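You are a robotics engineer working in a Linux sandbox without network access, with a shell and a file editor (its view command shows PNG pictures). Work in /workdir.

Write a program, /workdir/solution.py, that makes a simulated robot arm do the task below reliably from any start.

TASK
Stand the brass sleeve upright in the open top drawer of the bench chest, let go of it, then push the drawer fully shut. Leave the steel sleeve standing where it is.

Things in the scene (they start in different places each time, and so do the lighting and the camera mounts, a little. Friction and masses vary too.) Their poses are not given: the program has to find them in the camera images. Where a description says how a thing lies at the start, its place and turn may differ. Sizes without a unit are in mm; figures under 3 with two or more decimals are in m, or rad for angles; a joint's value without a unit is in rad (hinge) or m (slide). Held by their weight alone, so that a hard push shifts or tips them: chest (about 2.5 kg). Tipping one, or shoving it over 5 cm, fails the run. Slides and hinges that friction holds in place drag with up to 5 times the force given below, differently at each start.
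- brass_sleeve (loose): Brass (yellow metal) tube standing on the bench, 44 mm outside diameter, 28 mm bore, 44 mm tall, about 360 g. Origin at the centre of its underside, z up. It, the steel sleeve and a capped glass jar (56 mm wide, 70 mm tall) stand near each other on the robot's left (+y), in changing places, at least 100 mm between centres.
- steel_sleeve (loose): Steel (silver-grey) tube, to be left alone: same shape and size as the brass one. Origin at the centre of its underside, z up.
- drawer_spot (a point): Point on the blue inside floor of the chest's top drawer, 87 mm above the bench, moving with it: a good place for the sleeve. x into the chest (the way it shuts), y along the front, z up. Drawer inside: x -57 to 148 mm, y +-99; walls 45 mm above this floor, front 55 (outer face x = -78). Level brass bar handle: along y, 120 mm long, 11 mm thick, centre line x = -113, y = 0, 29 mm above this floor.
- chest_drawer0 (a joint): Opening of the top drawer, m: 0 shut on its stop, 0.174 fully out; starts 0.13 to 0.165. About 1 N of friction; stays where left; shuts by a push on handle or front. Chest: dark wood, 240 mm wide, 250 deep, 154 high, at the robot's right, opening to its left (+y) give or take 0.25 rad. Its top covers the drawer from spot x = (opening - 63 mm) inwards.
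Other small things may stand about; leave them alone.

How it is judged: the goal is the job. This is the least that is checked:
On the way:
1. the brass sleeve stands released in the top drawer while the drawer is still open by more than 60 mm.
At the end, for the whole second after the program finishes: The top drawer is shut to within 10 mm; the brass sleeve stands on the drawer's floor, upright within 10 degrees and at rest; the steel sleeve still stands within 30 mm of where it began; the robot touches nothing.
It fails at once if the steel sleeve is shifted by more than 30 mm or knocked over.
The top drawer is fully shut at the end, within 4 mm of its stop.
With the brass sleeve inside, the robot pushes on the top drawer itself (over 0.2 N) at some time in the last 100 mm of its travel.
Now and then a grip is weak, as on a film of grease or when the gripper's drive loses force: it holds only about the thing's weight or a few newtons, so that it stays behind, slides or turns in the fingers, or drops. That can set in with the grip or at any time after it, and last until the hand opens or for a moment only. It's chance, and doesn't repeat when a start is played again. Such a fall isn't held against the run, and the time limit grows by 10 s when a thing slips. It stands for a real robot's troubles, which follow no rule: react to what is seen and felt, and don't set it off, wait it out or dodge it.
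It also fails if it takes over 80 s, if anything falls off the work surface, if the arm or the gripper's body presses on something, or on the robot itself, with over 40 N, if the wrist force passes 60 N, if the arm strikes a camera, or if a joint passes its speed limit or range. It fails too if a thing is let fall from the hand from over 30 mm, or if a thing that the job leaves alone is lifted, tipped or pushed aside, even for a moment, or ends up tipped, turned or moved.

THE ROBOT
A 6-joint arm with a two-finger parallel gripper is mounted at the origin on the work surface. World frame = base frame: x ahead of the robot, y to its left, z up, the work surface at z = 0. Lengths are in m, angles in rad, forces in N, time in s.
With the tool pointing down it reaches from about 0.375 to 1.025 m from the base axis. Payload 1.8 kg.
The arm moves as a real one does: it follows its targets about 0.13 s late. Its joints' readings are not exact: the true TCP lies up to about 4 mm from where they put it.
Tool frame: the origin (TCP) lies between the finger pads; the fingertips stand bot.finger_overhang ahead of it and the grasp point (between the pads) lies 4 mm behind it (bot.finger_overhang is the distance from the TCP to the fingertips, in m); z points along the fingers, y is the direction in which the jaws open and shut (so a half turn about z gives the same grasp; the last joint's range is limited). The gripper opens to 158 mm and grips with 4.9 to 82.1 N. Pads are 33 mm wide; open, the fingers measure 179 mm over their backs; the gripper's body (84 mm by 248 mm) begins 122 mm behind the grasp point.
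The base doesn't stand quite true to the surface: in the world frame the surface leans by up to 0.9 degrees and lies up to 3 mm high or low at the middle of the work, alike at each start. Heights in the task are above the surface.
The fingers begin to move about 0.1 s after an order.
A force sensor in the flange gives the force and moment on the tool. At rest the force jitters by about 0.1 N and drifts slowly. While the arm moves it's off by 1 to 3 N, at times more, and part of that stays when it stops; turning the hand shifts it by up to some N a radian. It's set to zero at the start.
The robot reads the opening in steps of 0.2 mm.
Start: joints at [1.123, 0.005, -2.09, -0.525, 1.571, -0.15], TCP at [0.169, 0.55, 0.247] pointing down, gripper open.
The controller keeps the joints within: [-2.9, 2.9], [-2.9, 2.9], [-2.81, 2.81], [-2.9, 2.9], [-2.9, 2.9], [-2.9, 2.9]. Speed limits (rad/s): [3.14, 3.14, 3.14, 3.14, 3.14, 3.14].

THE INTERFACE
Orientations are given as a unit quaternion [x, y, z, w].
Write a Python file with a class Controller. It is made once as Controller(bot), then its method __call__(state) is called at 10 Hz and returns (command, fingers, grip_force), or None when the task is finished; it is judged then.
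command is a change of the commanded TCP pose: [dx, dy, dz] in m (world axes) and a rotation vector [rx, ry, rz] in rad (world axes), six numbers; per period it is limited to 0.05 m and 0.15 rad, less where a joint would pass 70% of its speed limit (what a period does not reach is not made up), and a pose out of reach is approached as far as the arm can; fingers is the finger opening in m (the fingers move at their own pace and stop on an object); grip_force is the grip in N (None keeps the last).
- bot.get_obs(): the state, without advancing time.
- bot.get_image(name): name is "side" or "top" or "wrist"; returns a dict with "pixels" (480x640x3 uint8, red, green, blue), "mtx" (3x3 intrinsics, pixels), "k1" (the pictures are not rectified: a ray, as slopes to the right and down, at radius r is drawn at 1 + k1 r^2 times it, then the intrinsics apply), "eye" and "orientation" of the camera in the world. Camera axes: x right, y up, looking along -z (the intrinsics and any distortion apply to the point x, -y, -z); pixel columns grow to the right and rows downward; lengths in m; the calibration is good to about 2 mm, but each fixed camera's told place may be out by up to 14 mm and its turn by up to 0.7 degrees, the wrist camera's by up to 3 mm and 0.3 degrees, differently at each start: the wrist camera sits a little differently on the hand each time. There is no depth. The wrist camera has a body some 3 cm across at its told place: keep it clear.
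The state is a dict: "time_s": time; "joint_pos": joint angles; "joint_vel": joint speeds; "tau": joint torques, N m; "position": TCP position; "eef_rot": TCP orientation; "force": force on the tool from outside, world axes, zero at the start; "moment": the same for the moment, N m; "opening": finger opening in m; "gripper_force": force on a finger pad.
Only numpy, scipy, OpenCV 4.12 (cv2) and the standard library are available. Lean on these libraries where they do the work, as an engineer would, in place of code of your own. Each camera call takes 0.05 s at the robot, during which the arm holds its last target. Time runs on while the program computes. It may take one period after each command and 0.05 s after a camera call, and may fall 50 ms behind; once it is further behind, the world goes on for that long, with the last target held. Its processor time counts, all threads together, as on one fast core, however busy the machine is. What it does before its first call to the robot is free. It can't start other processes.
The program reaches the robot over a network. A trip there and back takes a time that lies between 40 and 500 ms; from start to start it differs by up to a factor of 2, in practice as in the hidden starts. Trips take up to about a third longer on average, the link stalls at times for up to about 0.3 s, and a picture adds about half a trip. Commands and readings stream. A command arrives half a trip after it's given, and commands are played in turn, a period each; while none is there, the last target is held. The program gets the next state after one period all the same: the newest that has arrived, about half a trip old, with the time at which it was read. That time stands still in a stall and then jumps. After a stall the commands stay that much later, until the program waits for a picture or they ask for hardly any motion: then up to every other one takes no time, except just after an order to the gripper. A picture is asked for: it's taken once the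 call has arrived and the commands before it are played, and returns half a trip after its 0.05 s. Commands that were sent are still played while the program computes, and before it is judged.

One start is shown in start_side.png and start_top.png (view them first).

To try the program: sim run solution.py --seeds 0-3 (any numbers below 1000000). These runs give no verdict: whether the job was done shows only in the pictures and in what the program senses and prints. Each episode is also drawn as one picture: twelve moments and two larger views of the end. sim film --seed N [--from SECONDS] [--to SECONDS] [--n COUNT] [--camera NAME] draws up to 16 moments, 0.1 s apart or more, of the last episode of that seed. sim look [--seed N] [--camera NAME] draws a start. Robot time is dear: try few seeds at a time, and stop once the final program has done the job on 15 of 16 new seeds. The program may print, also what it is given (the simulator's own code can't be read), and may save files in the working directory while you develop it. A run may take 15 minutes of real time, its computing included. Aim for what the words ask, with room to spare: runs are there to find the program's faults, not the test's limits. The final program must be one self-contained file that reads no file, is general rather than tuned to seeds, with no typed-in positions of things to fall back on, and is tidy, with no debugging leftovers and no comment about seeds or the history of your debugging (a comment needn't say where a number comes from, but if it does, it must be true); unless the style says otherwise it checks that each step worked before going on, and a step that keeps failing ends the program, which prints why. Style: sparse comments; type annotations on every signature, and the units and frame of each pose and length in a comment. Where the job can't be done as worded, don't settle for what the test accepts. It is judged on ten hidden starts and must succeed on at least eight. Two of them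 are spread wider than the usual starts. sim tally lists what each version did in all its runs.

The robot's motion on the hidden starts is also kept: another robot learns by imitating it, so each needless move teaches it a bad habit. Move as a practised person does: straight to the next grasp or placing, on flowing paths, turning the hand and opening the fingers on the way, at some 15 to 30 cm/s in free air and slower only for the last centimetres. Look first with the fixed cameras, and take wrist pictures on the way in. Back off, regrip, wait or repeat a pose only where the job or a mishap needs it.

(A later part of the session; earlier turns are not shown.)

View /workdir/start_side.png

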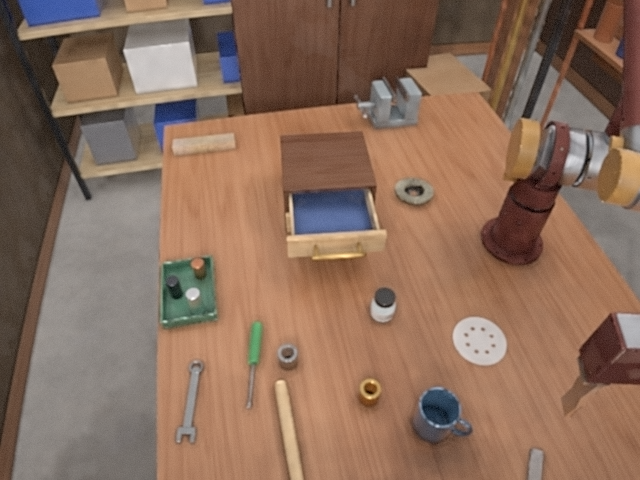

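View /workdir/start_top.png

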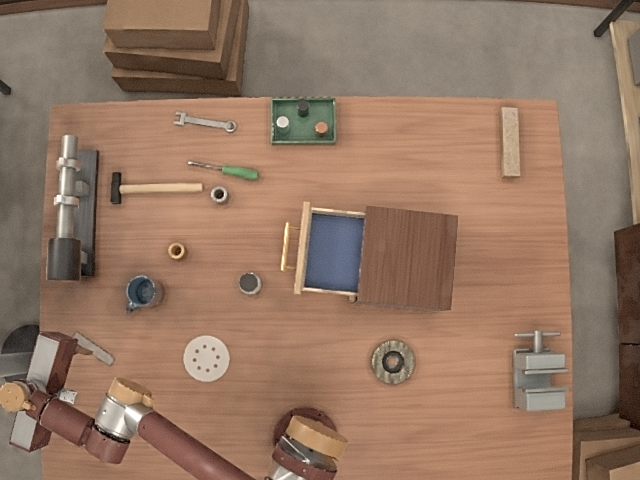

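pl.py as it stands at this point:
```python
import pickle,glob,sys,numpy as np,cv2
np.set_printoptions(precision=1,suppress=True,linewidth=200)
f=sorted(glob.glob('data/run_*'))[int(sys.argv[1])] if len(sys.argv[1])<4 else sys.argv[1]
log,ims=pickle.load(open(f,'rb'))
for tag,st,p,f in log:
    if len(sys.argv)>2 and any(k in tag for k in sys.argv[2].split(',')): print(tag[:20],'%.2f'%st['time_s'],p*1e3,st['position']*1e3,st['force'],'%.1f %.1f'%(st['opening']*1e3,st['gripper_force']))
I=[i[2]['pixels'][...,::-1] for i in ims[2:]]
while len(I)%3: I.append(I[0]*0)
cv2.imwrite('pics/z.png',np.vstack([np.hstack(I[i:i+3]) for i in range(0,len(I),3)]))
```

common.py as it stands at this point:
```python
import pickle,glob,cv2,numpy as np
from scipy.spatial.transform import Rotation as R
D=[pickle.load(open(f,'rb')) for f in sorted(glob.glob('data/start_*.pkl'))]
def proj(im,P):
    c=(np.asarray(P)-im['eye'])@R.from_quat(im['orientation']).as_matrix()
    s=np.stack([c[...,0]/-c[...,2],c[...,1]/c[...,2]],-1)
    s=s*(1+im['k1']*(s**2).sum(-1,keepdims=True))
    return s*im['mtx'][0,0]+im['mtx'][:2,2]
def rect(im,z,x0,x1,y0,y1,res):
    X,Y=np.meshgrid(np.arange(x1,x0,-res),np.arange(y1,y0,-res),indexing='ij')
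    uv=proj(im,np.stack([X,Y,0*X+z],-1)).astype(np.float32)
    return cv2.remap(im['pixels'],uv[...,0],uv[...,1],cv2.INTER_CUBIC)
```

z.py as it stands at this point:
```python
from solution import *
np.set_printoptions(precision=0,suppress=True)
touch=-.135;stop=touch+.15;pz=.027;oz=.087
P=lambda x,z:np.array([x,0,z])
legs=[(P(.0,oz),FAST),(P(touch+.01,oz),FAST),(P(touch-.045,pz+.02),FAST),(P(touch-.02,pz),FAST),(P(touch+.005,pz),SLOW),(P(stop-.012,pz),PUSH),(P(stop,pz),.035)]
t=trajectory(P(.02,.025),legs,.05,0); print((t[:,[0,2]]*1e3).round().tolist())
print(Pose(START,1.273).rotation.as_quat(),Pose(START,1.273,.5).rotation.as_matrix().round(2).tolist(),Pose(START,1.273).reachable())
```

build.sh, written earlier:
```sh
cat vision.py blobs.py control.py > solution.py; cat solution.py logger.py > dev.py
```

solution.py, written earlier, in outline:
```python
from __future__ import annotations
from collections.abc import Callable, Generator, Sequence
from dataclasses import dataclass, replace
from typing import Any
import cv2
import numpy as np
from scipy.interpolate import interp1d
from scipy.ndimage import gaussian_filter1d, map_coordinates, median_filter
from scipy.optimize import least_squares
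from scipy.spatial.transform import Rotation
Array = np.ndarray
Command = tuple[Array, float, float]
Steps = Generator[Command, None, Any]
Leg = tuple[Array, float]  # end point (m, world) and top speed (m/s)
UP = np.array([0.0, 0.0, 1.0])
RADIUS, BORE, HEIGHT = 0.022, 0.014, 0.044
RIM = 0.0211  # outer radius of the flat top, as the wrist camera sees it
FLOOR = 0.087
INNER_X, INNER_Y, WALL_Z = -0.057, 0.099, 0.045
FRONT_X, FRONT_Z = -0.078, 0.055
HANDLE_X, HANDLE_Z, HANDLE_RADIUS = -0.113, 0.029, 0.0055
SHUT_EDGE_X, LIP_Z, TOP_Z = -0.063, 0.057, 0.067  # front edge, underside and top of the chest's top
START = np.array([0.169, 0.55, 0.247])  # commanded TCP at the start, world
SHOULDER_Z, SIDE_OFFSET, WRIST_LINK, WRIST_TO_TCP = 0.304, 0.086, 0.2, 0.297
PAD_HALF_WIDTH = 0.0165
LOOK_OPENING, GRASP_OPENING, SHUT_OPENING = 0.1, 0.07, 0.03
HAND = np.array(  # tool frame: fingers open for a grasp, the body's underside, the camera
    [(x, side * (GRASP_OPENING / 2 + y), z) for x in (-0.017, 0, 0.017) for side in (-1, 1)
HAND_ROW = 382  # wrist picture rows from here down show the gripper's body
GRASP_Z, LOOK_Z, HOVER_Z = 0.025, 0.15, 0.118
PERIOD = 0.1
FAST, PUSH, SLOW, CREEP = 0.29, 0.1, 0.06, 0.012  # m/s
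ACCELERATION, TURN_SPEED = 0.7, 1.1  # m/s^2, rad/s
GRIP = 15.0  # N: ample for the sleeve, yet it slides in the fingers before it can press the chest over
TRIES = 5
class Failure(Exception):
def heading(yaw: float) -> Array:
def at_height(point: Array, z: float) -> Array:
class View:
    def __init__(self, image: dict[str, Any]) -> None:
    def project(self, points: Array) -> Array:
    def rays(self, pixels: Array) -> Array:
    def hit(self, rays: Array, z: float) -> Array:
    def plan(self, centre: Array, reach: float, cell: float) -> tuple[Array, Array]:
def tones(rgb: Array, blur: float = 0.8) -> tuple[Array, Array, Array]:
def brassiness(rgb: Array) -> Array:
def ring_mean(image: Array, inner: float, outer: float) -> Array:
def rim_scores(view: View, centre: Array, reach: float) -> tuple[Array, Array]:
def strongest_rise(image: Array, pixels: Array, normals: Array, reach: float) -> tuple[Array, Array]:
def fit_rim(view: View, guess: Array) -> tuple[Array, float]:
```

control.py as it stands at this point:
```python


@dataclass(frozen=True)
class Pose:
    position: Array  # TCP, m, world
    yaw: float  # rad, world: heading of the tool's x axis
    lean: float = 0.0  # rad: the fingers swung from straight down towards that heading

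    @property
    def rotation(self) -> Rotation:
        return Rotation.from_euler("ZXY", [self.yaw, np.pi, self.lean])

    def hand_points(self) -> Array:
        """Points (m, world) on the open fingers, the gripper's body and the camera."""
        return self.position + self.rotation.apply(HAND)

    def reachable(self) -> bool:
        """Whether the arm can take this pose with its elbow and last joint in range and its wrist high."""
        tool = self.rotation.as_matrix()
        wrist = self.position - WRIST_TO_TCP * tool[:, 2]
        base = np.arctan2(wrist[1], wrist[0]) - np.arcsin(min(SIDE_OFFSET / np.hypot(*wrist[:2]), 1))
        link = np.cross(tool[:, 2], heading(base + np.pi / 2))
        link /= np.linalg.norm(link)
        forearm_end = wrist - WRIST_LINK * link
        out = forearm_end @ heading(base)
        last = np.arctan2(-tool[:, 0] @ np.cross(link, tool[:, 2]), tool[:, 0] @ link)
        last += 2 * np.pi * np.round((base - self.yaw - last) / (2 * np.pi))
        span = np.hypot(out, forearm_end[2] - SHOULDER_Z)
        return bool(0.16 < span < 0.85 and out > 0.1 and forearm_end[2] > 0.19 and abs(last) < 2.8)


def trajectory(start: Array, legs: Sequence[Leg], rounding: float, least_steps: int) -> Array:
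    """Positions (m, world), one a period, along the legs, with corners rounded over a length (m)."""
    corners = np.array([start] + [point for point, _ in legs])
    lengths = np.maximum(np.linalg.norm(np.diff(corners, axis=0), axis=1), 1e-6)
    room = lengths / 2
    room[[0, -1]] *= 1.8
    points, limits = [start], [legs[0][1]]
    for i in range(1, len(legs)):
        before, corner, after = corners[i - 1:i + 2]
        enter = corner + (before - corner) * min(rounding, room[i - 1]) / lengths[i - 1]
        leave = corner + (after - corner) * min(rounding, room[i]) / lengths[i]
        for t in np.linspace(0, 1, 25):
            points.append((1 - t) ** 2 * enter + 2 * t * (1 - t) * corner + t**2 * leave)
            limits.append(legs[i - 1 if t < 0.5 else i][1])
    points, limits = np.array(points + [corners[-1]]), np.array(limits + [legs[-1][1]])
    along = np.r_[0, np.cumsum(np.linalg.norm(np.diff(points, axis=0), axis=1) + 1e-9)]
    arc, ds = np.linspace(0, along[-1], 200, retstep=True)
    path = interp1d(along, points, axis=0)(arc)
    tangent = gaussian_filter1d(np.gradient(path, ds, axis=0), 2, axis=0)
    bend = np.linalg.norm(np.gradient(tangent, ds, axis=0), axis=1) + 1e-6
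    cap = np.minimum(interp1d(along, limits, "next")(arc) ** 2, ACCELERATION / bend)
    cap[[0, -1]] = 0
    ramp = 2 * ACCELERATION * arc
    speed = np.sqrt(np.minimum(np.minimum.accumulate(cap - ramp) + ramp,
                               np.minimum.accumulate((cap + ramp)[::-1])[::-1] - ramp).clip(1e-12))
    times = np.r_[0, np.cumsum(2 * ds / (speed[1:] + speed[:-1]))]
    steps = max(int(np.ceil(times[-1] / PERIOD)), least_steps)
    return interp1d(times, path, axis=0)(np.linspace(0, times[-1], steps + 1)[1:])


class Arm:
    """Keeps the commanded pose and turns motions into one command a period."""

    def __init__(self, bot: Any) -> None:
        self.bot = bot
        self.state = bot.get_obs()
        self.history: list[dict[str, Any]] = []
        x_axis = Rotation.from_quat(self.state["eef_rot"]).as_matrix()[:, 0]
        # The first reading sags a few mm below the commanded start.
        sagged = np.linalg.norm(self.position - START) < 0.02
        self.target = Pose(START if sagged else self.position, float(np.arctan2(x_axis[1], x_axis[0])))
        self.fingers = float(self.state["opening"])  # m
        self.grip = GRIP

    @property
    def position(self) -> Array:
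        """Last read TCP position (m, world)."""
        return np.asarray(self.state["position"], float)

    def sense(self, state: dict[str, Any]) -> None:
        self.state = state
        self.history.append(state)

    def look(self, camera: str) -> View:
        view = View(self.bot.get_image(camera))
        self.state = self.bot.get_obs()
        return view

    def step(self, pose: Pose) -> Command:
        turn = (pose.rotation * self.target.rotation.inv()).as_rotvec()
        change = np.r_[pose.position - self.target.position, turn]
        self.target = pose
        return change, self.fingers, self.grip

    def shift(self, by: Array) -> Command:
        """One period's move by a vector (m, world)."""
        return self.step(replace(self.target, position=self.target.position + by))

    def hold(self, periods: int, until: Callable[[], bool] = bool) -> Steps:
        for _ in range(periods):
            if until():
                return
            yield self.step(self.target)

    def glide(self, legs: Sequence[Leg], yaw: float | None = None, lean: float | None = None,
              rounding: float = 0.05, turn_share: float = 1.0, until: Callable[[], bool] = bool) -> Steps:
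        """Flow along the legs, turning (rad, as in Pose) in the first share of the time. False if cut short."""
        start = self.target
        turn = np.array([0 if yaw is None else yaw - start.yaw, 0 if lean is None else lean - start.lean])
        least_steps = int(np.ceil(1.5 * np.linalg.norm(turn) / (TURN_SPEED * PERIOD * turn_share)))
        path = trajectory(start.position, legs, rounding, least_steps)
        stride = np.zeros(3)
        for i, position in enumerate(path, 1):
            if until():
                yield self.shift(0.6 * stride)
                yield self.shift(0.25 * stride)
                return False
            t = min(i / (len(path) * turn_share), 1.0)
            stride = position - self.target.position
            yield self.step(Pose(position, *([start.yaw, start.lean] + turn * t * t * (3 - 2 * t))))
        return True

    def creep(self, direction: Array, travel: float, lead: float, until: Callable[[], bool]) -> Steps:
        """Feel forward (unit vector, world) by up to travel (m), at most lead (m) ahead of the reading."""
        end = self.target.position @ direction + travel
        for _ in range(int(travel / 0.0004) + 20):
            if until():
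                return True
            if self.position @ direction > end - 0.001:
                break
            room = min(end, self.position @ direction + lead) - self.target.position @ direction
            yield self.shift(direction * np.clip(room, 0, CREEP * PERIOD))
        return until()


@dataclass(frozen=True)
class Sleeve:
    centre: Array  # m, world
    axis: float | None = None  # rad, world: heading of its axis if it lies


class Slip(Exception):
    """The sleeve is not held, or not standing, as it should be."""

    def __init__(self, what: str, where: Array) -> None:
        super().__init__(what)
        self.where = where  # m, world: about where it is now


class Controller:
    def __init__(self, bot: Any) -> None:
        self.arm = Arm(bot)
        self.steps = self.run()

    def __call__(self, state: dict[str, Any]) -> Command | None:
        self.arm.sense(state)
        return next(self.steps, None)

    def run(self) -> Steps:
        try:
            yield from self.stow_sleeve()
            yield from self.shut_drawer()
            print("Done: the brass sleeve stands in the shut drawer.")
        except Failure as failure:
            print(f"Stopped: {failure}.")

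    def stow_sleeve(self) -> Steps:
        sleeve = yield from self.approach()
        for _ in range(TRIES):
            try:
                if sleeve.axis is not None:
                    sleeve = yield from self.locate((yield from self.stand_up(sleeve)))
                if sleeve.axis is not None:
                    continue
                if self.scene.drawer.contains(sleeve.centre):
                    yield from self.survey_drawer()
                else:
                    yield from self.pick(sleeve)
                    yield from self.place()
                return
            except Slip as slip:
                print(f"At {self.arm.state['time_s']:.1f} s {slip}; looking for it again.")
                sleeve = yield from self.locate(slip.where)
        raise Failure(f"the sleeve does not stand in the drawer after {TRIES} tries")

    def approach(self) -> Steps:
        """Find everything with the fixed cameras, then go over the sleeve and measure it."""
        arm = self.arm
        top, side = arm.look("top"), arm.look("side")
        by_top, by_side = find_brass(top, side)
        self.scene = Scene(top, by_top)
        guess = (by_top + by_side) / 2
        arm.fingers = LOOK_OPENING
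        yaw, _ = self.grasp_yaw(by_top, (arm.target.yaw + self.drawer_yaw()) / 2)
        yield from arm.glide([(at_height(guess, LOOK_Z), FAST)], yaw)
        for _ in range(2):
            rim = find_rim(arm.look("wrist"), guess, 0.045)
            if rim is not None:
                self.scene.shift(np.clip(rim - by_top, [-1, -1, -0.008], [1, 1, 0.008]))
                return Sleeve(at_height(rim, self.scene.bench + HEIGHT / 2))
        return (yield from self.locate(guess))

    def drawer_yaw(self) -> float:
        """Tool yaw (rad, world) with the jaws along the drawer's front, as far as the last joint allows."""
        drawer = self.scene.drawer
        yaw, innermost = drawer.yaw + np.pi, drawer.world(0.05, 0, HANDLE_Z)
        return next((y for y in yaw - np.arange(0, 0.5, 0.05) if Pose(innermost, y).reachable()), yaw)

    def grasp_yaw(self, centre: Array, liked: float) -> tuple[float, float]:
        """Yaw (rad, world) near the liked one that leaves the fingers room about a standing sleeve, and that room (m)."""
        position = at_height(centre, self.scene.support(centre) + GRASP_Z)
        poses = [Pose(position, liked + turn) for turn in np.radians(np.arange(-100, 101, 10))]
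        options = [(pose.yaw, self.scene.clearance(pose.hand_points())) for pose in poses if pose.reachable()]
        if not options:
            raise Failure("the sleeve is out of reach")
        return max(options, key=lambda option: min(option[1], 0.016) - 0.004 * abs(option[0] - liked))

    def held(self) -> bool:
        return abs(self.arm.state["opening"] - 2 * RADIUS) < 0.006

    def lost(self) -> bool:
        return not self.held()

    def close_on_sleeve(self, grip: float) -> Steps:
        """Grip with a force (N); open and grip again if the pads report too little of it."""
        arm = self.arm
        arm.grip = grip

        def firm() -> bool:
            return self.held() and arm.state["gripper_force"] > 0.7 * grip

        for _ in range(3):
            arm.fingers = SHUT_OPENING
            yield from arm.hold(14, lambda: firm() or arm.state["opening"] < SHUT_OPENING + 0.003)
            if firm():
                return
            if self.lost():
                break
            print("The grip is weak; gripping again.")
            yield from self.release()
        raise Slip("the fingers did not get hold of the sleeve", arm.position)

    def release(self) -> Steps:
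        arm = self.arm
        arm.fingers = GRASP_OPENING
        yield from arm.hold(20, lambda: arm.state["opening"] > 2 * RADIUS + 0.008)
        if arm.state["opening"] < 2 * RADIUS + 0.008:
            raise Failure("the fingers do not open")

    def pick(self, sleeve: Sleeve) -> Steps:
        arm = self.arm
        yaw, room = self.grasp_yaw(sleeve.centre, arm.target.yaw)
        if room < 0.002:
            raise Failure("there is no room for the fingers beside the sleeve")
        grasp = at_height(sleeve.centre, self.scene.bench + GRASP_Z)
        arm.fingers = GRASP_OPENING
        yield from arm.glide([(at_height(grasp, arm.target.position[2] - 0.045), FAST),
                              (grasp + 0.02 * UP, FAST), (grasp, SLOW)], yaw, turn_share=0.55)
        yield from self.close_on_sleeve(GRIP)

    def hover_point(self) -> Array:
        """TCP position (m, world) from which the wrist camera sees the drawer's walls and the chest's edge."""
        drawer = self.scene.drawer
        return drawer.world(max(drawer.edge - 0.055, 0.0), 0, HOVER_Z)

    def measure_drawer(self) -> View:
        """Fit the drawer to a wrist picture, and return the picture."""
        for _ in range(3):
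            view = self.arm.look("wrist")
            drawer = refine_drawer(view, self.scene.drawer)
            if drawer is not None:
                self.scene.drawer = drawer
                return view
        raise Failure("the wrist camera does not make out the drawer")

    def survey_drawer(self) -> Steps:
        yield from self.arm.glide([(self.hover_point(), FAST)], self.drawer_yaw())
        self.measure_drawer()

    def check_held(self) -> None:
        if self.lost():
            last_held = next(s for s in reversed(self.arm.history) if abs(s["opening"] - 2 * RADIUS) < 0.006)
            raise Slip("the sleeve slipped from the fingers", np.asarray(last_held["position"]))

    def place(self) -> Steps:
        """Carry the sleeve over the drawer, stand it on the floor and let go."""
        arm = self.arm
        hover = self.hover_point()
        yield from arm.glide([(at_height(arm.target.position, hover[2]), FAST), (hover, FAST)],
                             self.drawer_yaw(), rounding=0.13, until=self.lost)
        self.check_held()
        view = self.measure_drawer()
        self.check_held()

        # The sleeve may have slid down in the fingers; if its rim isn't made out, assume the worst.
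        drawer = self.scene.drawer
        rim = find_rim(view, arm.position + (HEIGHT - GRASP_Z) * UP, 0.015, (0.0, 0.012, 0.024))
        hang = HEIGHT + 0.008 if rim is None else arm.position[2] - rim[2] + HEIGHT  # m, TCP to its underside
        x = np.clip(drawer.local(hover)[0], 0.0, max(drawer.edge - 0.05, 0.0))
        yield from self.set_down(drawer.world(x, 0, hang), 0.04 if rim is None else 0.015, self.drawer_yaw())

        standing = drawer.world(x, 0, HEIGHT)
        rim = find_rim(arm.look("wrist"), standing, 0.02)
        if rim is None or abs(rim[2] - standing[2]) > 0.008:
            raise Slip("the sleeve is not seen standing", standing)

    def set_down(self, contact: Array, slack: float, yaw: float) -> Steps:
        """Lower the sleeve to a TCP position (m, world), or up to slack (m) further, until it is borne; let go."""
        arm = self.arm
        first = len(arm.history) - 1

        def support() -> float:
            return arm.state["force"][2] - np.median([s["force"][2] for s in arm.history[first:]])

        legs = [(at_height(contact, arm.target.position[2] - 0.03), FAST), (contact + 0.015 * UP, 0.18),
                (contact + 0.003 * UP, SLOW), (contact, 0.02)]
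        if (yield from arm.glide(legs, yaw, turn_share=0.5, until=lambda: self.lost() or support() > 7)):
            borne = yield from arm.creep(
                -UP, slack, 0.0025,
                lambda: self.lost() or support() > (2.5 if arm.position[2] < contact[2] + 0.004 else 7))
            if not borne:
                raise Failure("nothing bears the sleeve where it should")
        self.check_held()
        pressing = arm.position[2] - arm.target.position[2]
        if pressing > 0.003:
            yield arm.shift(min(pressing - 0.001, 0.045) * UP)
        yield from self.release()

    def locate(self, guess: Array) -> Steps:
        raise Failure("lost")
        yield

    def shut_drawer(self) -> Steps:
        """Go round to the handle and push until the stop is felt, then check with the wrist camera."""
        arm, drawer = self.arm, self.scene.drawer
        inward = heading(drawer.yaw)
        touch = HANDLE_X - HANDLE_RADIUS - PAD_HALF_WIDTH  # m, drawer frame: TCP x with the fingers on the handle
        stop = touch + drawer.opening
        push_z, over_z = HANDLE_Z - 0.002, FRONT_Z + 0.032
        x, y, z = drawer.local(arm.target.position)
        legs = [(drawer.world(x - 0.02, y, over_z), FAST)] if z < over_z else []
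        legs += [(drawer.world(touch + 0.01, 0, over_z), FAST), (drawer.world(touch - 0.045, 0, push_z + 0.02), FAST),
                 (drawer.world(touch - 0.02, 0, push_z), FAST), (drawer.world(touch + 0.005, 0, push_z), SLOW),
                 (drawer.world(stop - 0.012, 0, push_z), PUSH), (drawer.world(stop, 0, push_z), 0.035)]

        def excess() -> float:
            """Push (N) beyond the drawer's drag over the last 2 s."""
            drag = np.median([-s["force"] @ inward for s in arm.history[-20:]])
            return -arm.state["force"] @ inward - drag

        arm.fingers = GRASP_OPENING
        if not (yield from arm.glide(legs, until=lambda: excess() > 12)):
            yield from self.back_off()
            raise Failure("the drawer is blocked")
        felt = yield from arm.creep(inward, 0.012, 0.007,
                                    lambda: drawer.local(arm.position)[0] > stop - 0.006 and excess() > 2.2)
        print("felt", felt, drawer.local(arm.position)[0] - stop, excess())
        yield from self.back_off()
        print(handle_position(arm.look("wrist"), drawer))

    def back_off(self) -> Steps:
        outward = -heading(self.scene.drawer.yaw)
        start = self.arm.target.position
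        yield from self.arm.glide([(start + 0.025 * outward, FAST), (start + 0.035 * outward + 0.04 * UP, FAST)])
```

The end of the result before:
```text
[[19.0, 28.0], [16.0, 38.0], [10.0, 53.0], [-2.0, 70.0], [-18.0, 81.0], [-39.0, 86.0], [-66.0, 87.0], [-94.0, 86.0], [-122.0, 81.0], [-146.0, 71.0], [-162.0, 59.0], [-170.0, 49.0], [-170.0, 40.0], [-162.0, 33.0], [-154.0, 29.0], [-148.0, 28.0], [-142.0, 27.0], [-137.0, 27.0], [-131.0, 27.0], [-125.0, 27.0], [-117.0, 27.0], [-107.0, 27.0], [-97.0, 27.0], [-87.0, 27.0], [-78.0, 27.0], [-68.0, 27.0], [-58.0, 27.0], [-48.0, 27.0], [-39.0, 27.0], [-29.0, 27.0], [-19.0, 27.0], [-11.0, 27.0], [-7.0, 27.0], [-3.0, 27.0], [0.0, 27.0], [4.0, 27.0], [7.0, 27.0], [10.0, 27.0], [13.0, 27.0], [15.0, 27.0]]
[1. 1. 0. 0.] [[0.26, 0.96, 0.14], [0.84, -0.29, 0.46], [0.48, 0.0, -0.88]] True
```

```bash
cd /workdir; sed -i 's/touch - 0.045, 0, push_z + 0.02/touch - 0.04, 0, push_z + 0.02/; s/touch - 0.02, 0, push_z)/touch - 0.016, 0, push_z)/' control.py; sh build.sh; sim run dev.py --seeds 1,4,6; python3 pl.py -1 set_down,creep,release,close,hold,back
```

View /workdir/pics/z.png

```text
seed 1: ran (17.12 s, 0.15 s of it while the program computed)
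  peaks (forces smoothed over 0.04 s; joint_speed as a share of its limit): {'wrist_N': 12.76, 'joint_speed': 0.34}
  printed:
    contact err mm 0.0, slack 0.015, peak 15.8, hang 25.4 -0.0018468439786871321 Drawer(spot=array([ 0.43943802, -0.16649582,  0.08066607]), yaw=np.float64(-1.3355327095529008), opening=np.float64(0.14126324502723211))
    felt True -0.001809838178561324 5.42726403389673
    None
    Done: the brass sleeve stands in the shut drawer.
    data/run_1799213888308.pkl
seed 4: ran (16.77 s, 0.15 s of it while the program computed)
  peaks (forces smoothed over 0.04 s; joint_speed as a share of its limit): {'wrist_N': 9.73, 'joint_speed': 0.28}
  printed:
    contact err mm 3.6, slack 0.015, peak 13.1, hang 22.4 -0.008 Drawer(spot=array([ 0.59043846, -0.12068008,  0.07590475]), yaw=np.float64(-1.7670627873733418), opening=np.float64(0.15127136651093182))
    felt True -0.000335961623445076 3.2136494527295736
    None
    Done: the brass sleeve stands in the shut drawer.
    data/run_1799213888757.pkl
seed 6: ran (17.39 s, 0.15 s of it while the program computed)
  peaks (forces smoothed over 0.04 s; joint_speed as a share of its limit): {'wrist_N': 8.01, 'joint_speed': 0.19}
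  printed:
    contact err mm 1.7, slack 0.015, peak 8.0, hang 21.4 -0.005506005996495866 Drawer(spot=array([ 0.57068165, -0.12916977,  0.08119698]), yaw=np.float64(-1.6251438341613762), opening=np.float64(0.16482651443795754))
    felt True 0.0013274812789815654 2.26791145522128
    None
    Done: the brass sleeve stands in the shut drawer.
    data/run_1799213888285.pkl
seed 1 drawn, picture: /workdir/pics/film_18_1.png
seed 4 drawn, picture: /workdir/pics/film_18_4.png
seed 6 drawn, picture: /workdir/pics/film_18_6.png
3 run
close_on_sleeve/hold 4.77 [605.9 149.4  17. ] [608.1 149.6  41.3] [-0.   1.2  0.1] 69.9 0.0
close_on_sleeve/hold 4.86 [605.9 149.4  17. ] [607.7 149.3  35.6] [0.2 1.8 0.7] 69.9 0.0
close_on_sleeve/hold 4.97 [605.9 149.4  17. ] [607.  149.4  28.8] [-0.8  2.1 -0.2] 69.9 0.0
close_on_sleeve/hold 5.05 [605.9 149.4  17. ] [606.5 149.2  23.4] [ 0.2  2.3 -0.7] 69.9 0.0
close_on_sleeve/hold 5.17 [605.9 149.4  17. ] [605.5 149.2  17.7] [ 0.2  2.2 -1.3] 69.9 0.0
close_on_sleeve/hold 5.27 [605.9 149.4  17. ] [605.5 149.2  16.5] [ 0.1  1.5 -0.2] 53.6 0.0
set_down/glide 7.37 [ 587.6 -146.7  193.8] [588.5 -85.8 195.4] [ 1.  -0.7 -4.4] 43.6 15.0
set_down/glide 7.91 [ 586.9 -146.5  184.2] [ 586.4 -146.4  196.5] [ 1.1  0.6 -4.3] 43.6 15.0
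set_down/glide 8.02 [ 586.  -146.4  168.5] [ 586.8 -146.7  196.3] [ 0.8  0.2 -4.3] 43.6 15.0
set_down/glide 8.11 [ 585.5 -146.3  151.3] [ 587.1 -146.6  196. ] [ 0.7  0.4 -3.6] 43.6 15.0
set_down/glide 8.21 [ 585.4 -146.2  134.5] [ 586.8 -146.6  193.3] [-0.   0.4 -4.4] 43.6 15.0
set_down/glide 8.31 [ 585.4 -146.2  122.8] [ 589.8 -147.8  188.6] [ 1.4 -0.3 -0.7] 43.6 15.0
set_down/glide 8.41 [ 585.4 -146.2  116.4] [ 588.2 -147.2  173.5] [-0.7 -0.2 -3.7] 43.6 15.0
set_down/glide 8.52 [ 585.4 -146.2  110.7] [ 586.3 -146.4  154. ] [-0.8 -0.3 -4.6] 43.6 15.0
set_down/glide 8.61 [ 585.4 -146.2  105. ] [ 586.2 -146.4  138.9] [ 1.  -0.7 -4.8] 43.6 15.0
set_down/glide 8.71 [ 585.4 -146.2  101.7] [ 585.3 -146.6  125.3] [ 0.6  0.  -5.2] 43.6 15.0
set_down/glide 8.82 [ 585.4 -146.2   99.8] [ 585.6 -146.7  117.1] [ 0.6 -0.4 -4.5] 43.6 15.0
set_down/glide 8.92 [ 585.4 -146.2   98.3] [ 586.4 -147.2  112.1] [ 0.8 -0.2 -3.5] 43.6 15.0
set_down/creep 9.02 [ 585.4 -146.2   98.3] [ 585.7 -146.9  106.2] [ 1.  -0.2 -4.4] 43.6 15.0
set_down/set_down 9.12 [ 585.4 -146.2  100.9] [ 585.1 -146.8  101.9] [-2.6  0.1  4.5] 43.6 15.0
release/hold 9.22 [ 585.4 -146.2  100.9] [ 587.2 -147.6  102. ] [-0.8  0.7  4.9] 43.6 15.0
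release/hold 9.30 [ 585.4 -146.2  100.9] [ 588.2 -148.   102. ] [-1.9  0.5  8.5] 43.6 15.1
release/hold 9.41 [ 585.4 -146.2  100.9] [ 588.5 -148.1  102. ] [-2.1  0.7  9.1] 43.6 15.1
release/hold 9.52 [ 585.4 -146.2  100.9] [ 588.5 -148.1  101.9] [ 1.1 -0.8  3. ] 43.8 2.4
shut_drawer/creep 13.86 [ 587.3 -136.6  102.9] [ 588.8 -128.6  102.7] [-0.   1.8 -1.2] 69.9 0.9
shut_drawer/creep 13.96 [ 587.  -137.8  102.9] [ 588.1 -132.   102.7] [-0.3  2.1 -1. ] 69.9 0.9
shut_drawer/creep 14.05 [ 586.8 -139.   102.9] [ 587.4 -134.8  102.7] [-0.   1.8 -0.9] 69.9 0.9
shut_drawer/creep 14.15 [ 586.6 -140.2  102.9] [ 587.2 -136.2  102.7] [-0.1  2.8 -0.5] 69.9 1.6
shut_drawer/creep 14.25 [ 586.3 -141.3  102.9] [ 587.2 -136.2  102.7] [-0.   4.  -0.6] 69.9 1.9
back_off/glide 14.36 [ 586.9 -138.7  102.9] [ 587.2 -136.3  102.6] [-0.4  5.6  0.3] 69.9 2.7
back_off/glide 14.45 [ 588.4 -131.   104.2] [ 587.2 -136.4  102.6] [-0.5  6.9  1. ] 69.9 3.3
back_off/glide 14.55 [ 590.2 -122.   110. ] [ 587.2 -137.3  102.7] [ 1.   6.7 -0. ] 69.9 3.2
back_off/glide 14.65 [ 591.6 -114.6  120.3] [ 586.8 -138.9  102.7] [ 0.9  5.  -0.4] 69.9 2.6
back_off/glide 14.76 [ 592.6 -109.8  132.6] [ 586.7 -139.   102.8] [ 1.1  3.9 -0.7] 69.9 2.2
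back_off/glide 14.85 [ 593.  -107.7  140.3] [ 586.7 -138.5  103.4] [ 0.1 -2.1 -1.4] 69.9 0.0
back_off/glide 14.96 [ 593.2 -107.   142.9] [ 587.6 -128.4  108.3] [ 0.7 -0.1 -1.1] 69.9 0.0
```

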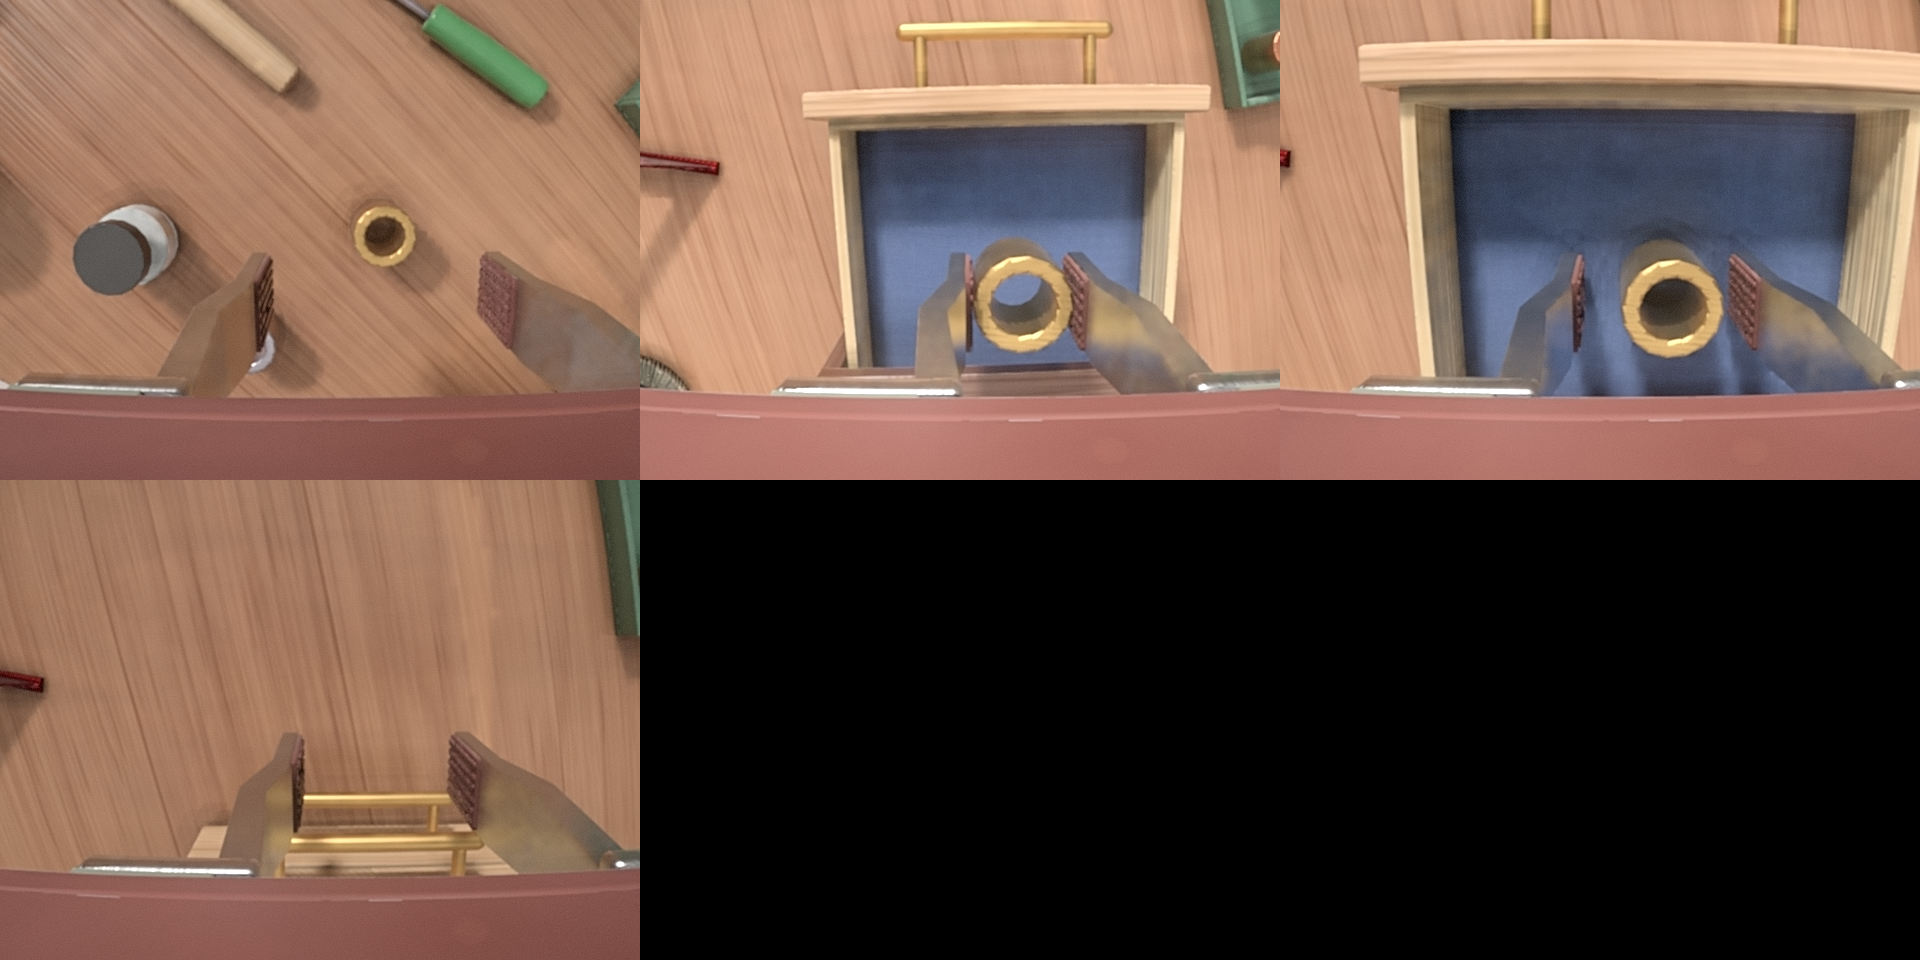

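```bash
cd /workdir; cat > z.py <<'E'
import pickle,glob,time
from solution import *
import common
np.set_printoptions(precision=0,suppress=True,linewidth=200)
T=[]
for d in common.D:
    v=View(d['top']); a,b=find_brass(v,View(d['side'])); sc=Scene(v,a)
    print(np.array([sc.clearance(Pose(at_height(a,.025),y).hand_points()) for y in 1.4+np.radians(np.arange(-90,91,15))])*1e3)
    rgb,_=v.plan(np.array([.55,.1,0]),.6,.003); rgb=rgb.copy(); rgb[sc.layers[0][0]==0]=(0,0,255); rgb[sc.layers[1][0]==0]=(255,0,0)
    i,j=((a-sc.origin)[:2]/.003).astype(int)
    T.append(cv2.resize(rgb[i-40:i+40,j-40:j+40][::-1,::-1,::-1],None,fx=3,fy=3))
cv2.imwrite('pics/z.png',np.vstack([np.hstack(T[i:i+7]) for i in (0,7)]))
E
python3 z.py; python3 - <<'E'
import pickle,glob,numpy as np
np.set_printoptions(precision=1,suppress=True,linewidth=200)
log,ims=pickle.load(open('/workdir/data/run_1799213888308.pkl','rb'))
for tag,st,p,f in log:
    if any(k in tag for k in ('creep','release','back')): print(tag[:20],'%.2f'%st['time_s'],p*1e3,st['position']*1e3,st['force'],'%.1f %.1f'%(st['opening']*1e3,st['gripper_force']))
E
```

View /workdir/pics/z.png

```text
[ 1. 10. 20. 29. 20. 11.  4.  7.  2.  4.  3.  2.  1.]
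[ 2.  0.  0.  8. 19. 20. 11.  5.  4.  1.  2.  3.  2.]
[ 1.  2.  2.  5. 11. 20. 12.  5.  2.  1.  1.  1.  1.]
[11. 21. 31. 25. 15.  6.  2.  2.  5.  1.  3.  1. 11.]
[ 2.  4. 12. 16.  5.  2.  1.  2.  1.  2.  1.  0.  2.]
[ 1.  2.  0.  1.  4. 14.  7.  4.  7.  2.  1.  0.  1.]
[72. 63. 53. 50. 51. 50. 51. 51. 51. 53. 64. 64. 72.]
[ 2.  0.  3.  9. 18. 16.  7.  5.  2.  1.  2.  2.  2.]
[18. 27. 32. 23. 14.  5.  3.  1.  3.  3.  3.  9. 18.]
[ 4.  5. 13. 22. 20. 10.  2.  2.  2.  2.  2.  1.  4.]
[ 4.  4.  4.  1.  2.  6. 15. 24. 22. 12.  2.  3.  4.]
[ 0.  2.  8. 18. 29. 21. 12.  3.  0.  1.  3.  2.  0.]
[ 5.  5. 11.  8.  5.  4.  1.  0.  2.  2.  3.  1.  5.]
[3. 8. 9. 9. 7. 3. 1. 1. 1. 2. 1. 1. 3.]
set_down/creep 8.84 [ 444.  -185.6  106.1] [ 445.2 -187.   117.9] [ 2.   1.8 -3.1] 44.3 15.0
set_down/creep 8.94 [ 444.  -185.6  106.1] [ 444.2 -186.4  112.2] [ 1.2  2.1 -4.6] 44.3 15.0
set_down/creep 9.04 [ 444.  -185.6  106.1] [ 444.  -186.3  108.9] [ 1.9  2.  -4.4] 44.3 15.0
set_down/creep 9.14 [ 444.  -185.6  104.9] [ 444.2 -186.3  107.2] [ 2.1  2.2 -3.3] 44.3 15.0
set_down/creep 9.23 [ 444.  -185.6  103.8] [ 444.1 -186.5  106.3] [ 1.4  2.3 -1.8] 44.3 15.0
set_down/creep 9.32 [ 444.  -185.6  103.8] [ 444.3 -186.5  106.3] [ 1.3  2.5 -1.5] 44.3 15.0
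set_down/creep 9.43 [ 444.  -185.6  103.8] [ 444.3 -186.5  106.3] [ 1.7  2.3 -1.1] 44.3 15.0
release/hold 9.54 [ 444.  -185.6  103.8] [ 444.5 -186.7  106.2] [-0.6  3.9  4.3] 44.3 15.0
release/hold 9.62 [ 444.  -185.6  103.8] [ 445.2 -187.1  106.1] [-1.2  4.2  8.8] 44.3 15.0
release/hold 9.72 [ 444.  -185.6  103.8] [ 445.6 -188.3  106.1] [-2.1  3.3 11.2] 44.3 15.0
release/hold 9.83 [ 444.  -185.6  103.8] [ 445.6 -188.5  106.1] [-3.3  3.7 12.4] 44.3 15.1
release/hold 9.93 [ 444.  -185.6  103.8] [ 446.  -187.4  105.6] [2.9 2.5 0.8] 47.7 0.0
shut_drawer/creep 14.27 [ 440.9 -172.6  107.7] [ 438.4 -162.3  107.6] [-0.5  4.4 -1.9] 69.9 1.2
shut_drawer/creep 14.38 [ 441.  -172.8  107.7] [ 439.2 -166.   107.6] [-1.2  4.5 -2.2] 69.9 1.3
shut_drawer/creep 14.47 [ 441.2 -174.   107.7] [ 440.  -169.1  107.6] [-1.1  5.  -2.9] 69.9 1.2
back_off/glide 14.57 [ 440.6 -171.4  107.7] [ 440.7 -170.8  107.3] [-4.1  9.5  2.9] 70.1 3.7
back_off/glide 14.68 [ 438.8 -163.7  109. ] [ 441.4 -171.3  107.4] [-2.3 10.   2.2] 70.1 4.1
back_off/glide 14.77 [ 436.6 -154.8  114.7] [ 441.4 -171.4  107.3] [-3.5 10.9  3.7] 70.1 4.6
back_off/glide 14.88 [ 434.9 -147.5  125.1] [ 441.6 -171.6  107.2] [-3.1 11.4  3.4] 70.1 4.6
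back_off/glide 14.97 [ 433.7 -142.7  137.3] [ 441.8 -172.   107.4] [-2.2  9.9  2.1] 69.9 3.9
back_off/glide 15.07 [ 433.2 -140.6  145.1] [ 441.7 -171.9  107.5] [-0.   6.9 -2. ] 69.9 2.6
back_off/glide 15.17 [ 433.1 -140.   147.7] [ 441.3 -169.5  111.6] [ 2.   0.1 -0.5] 69.9 0.0
```

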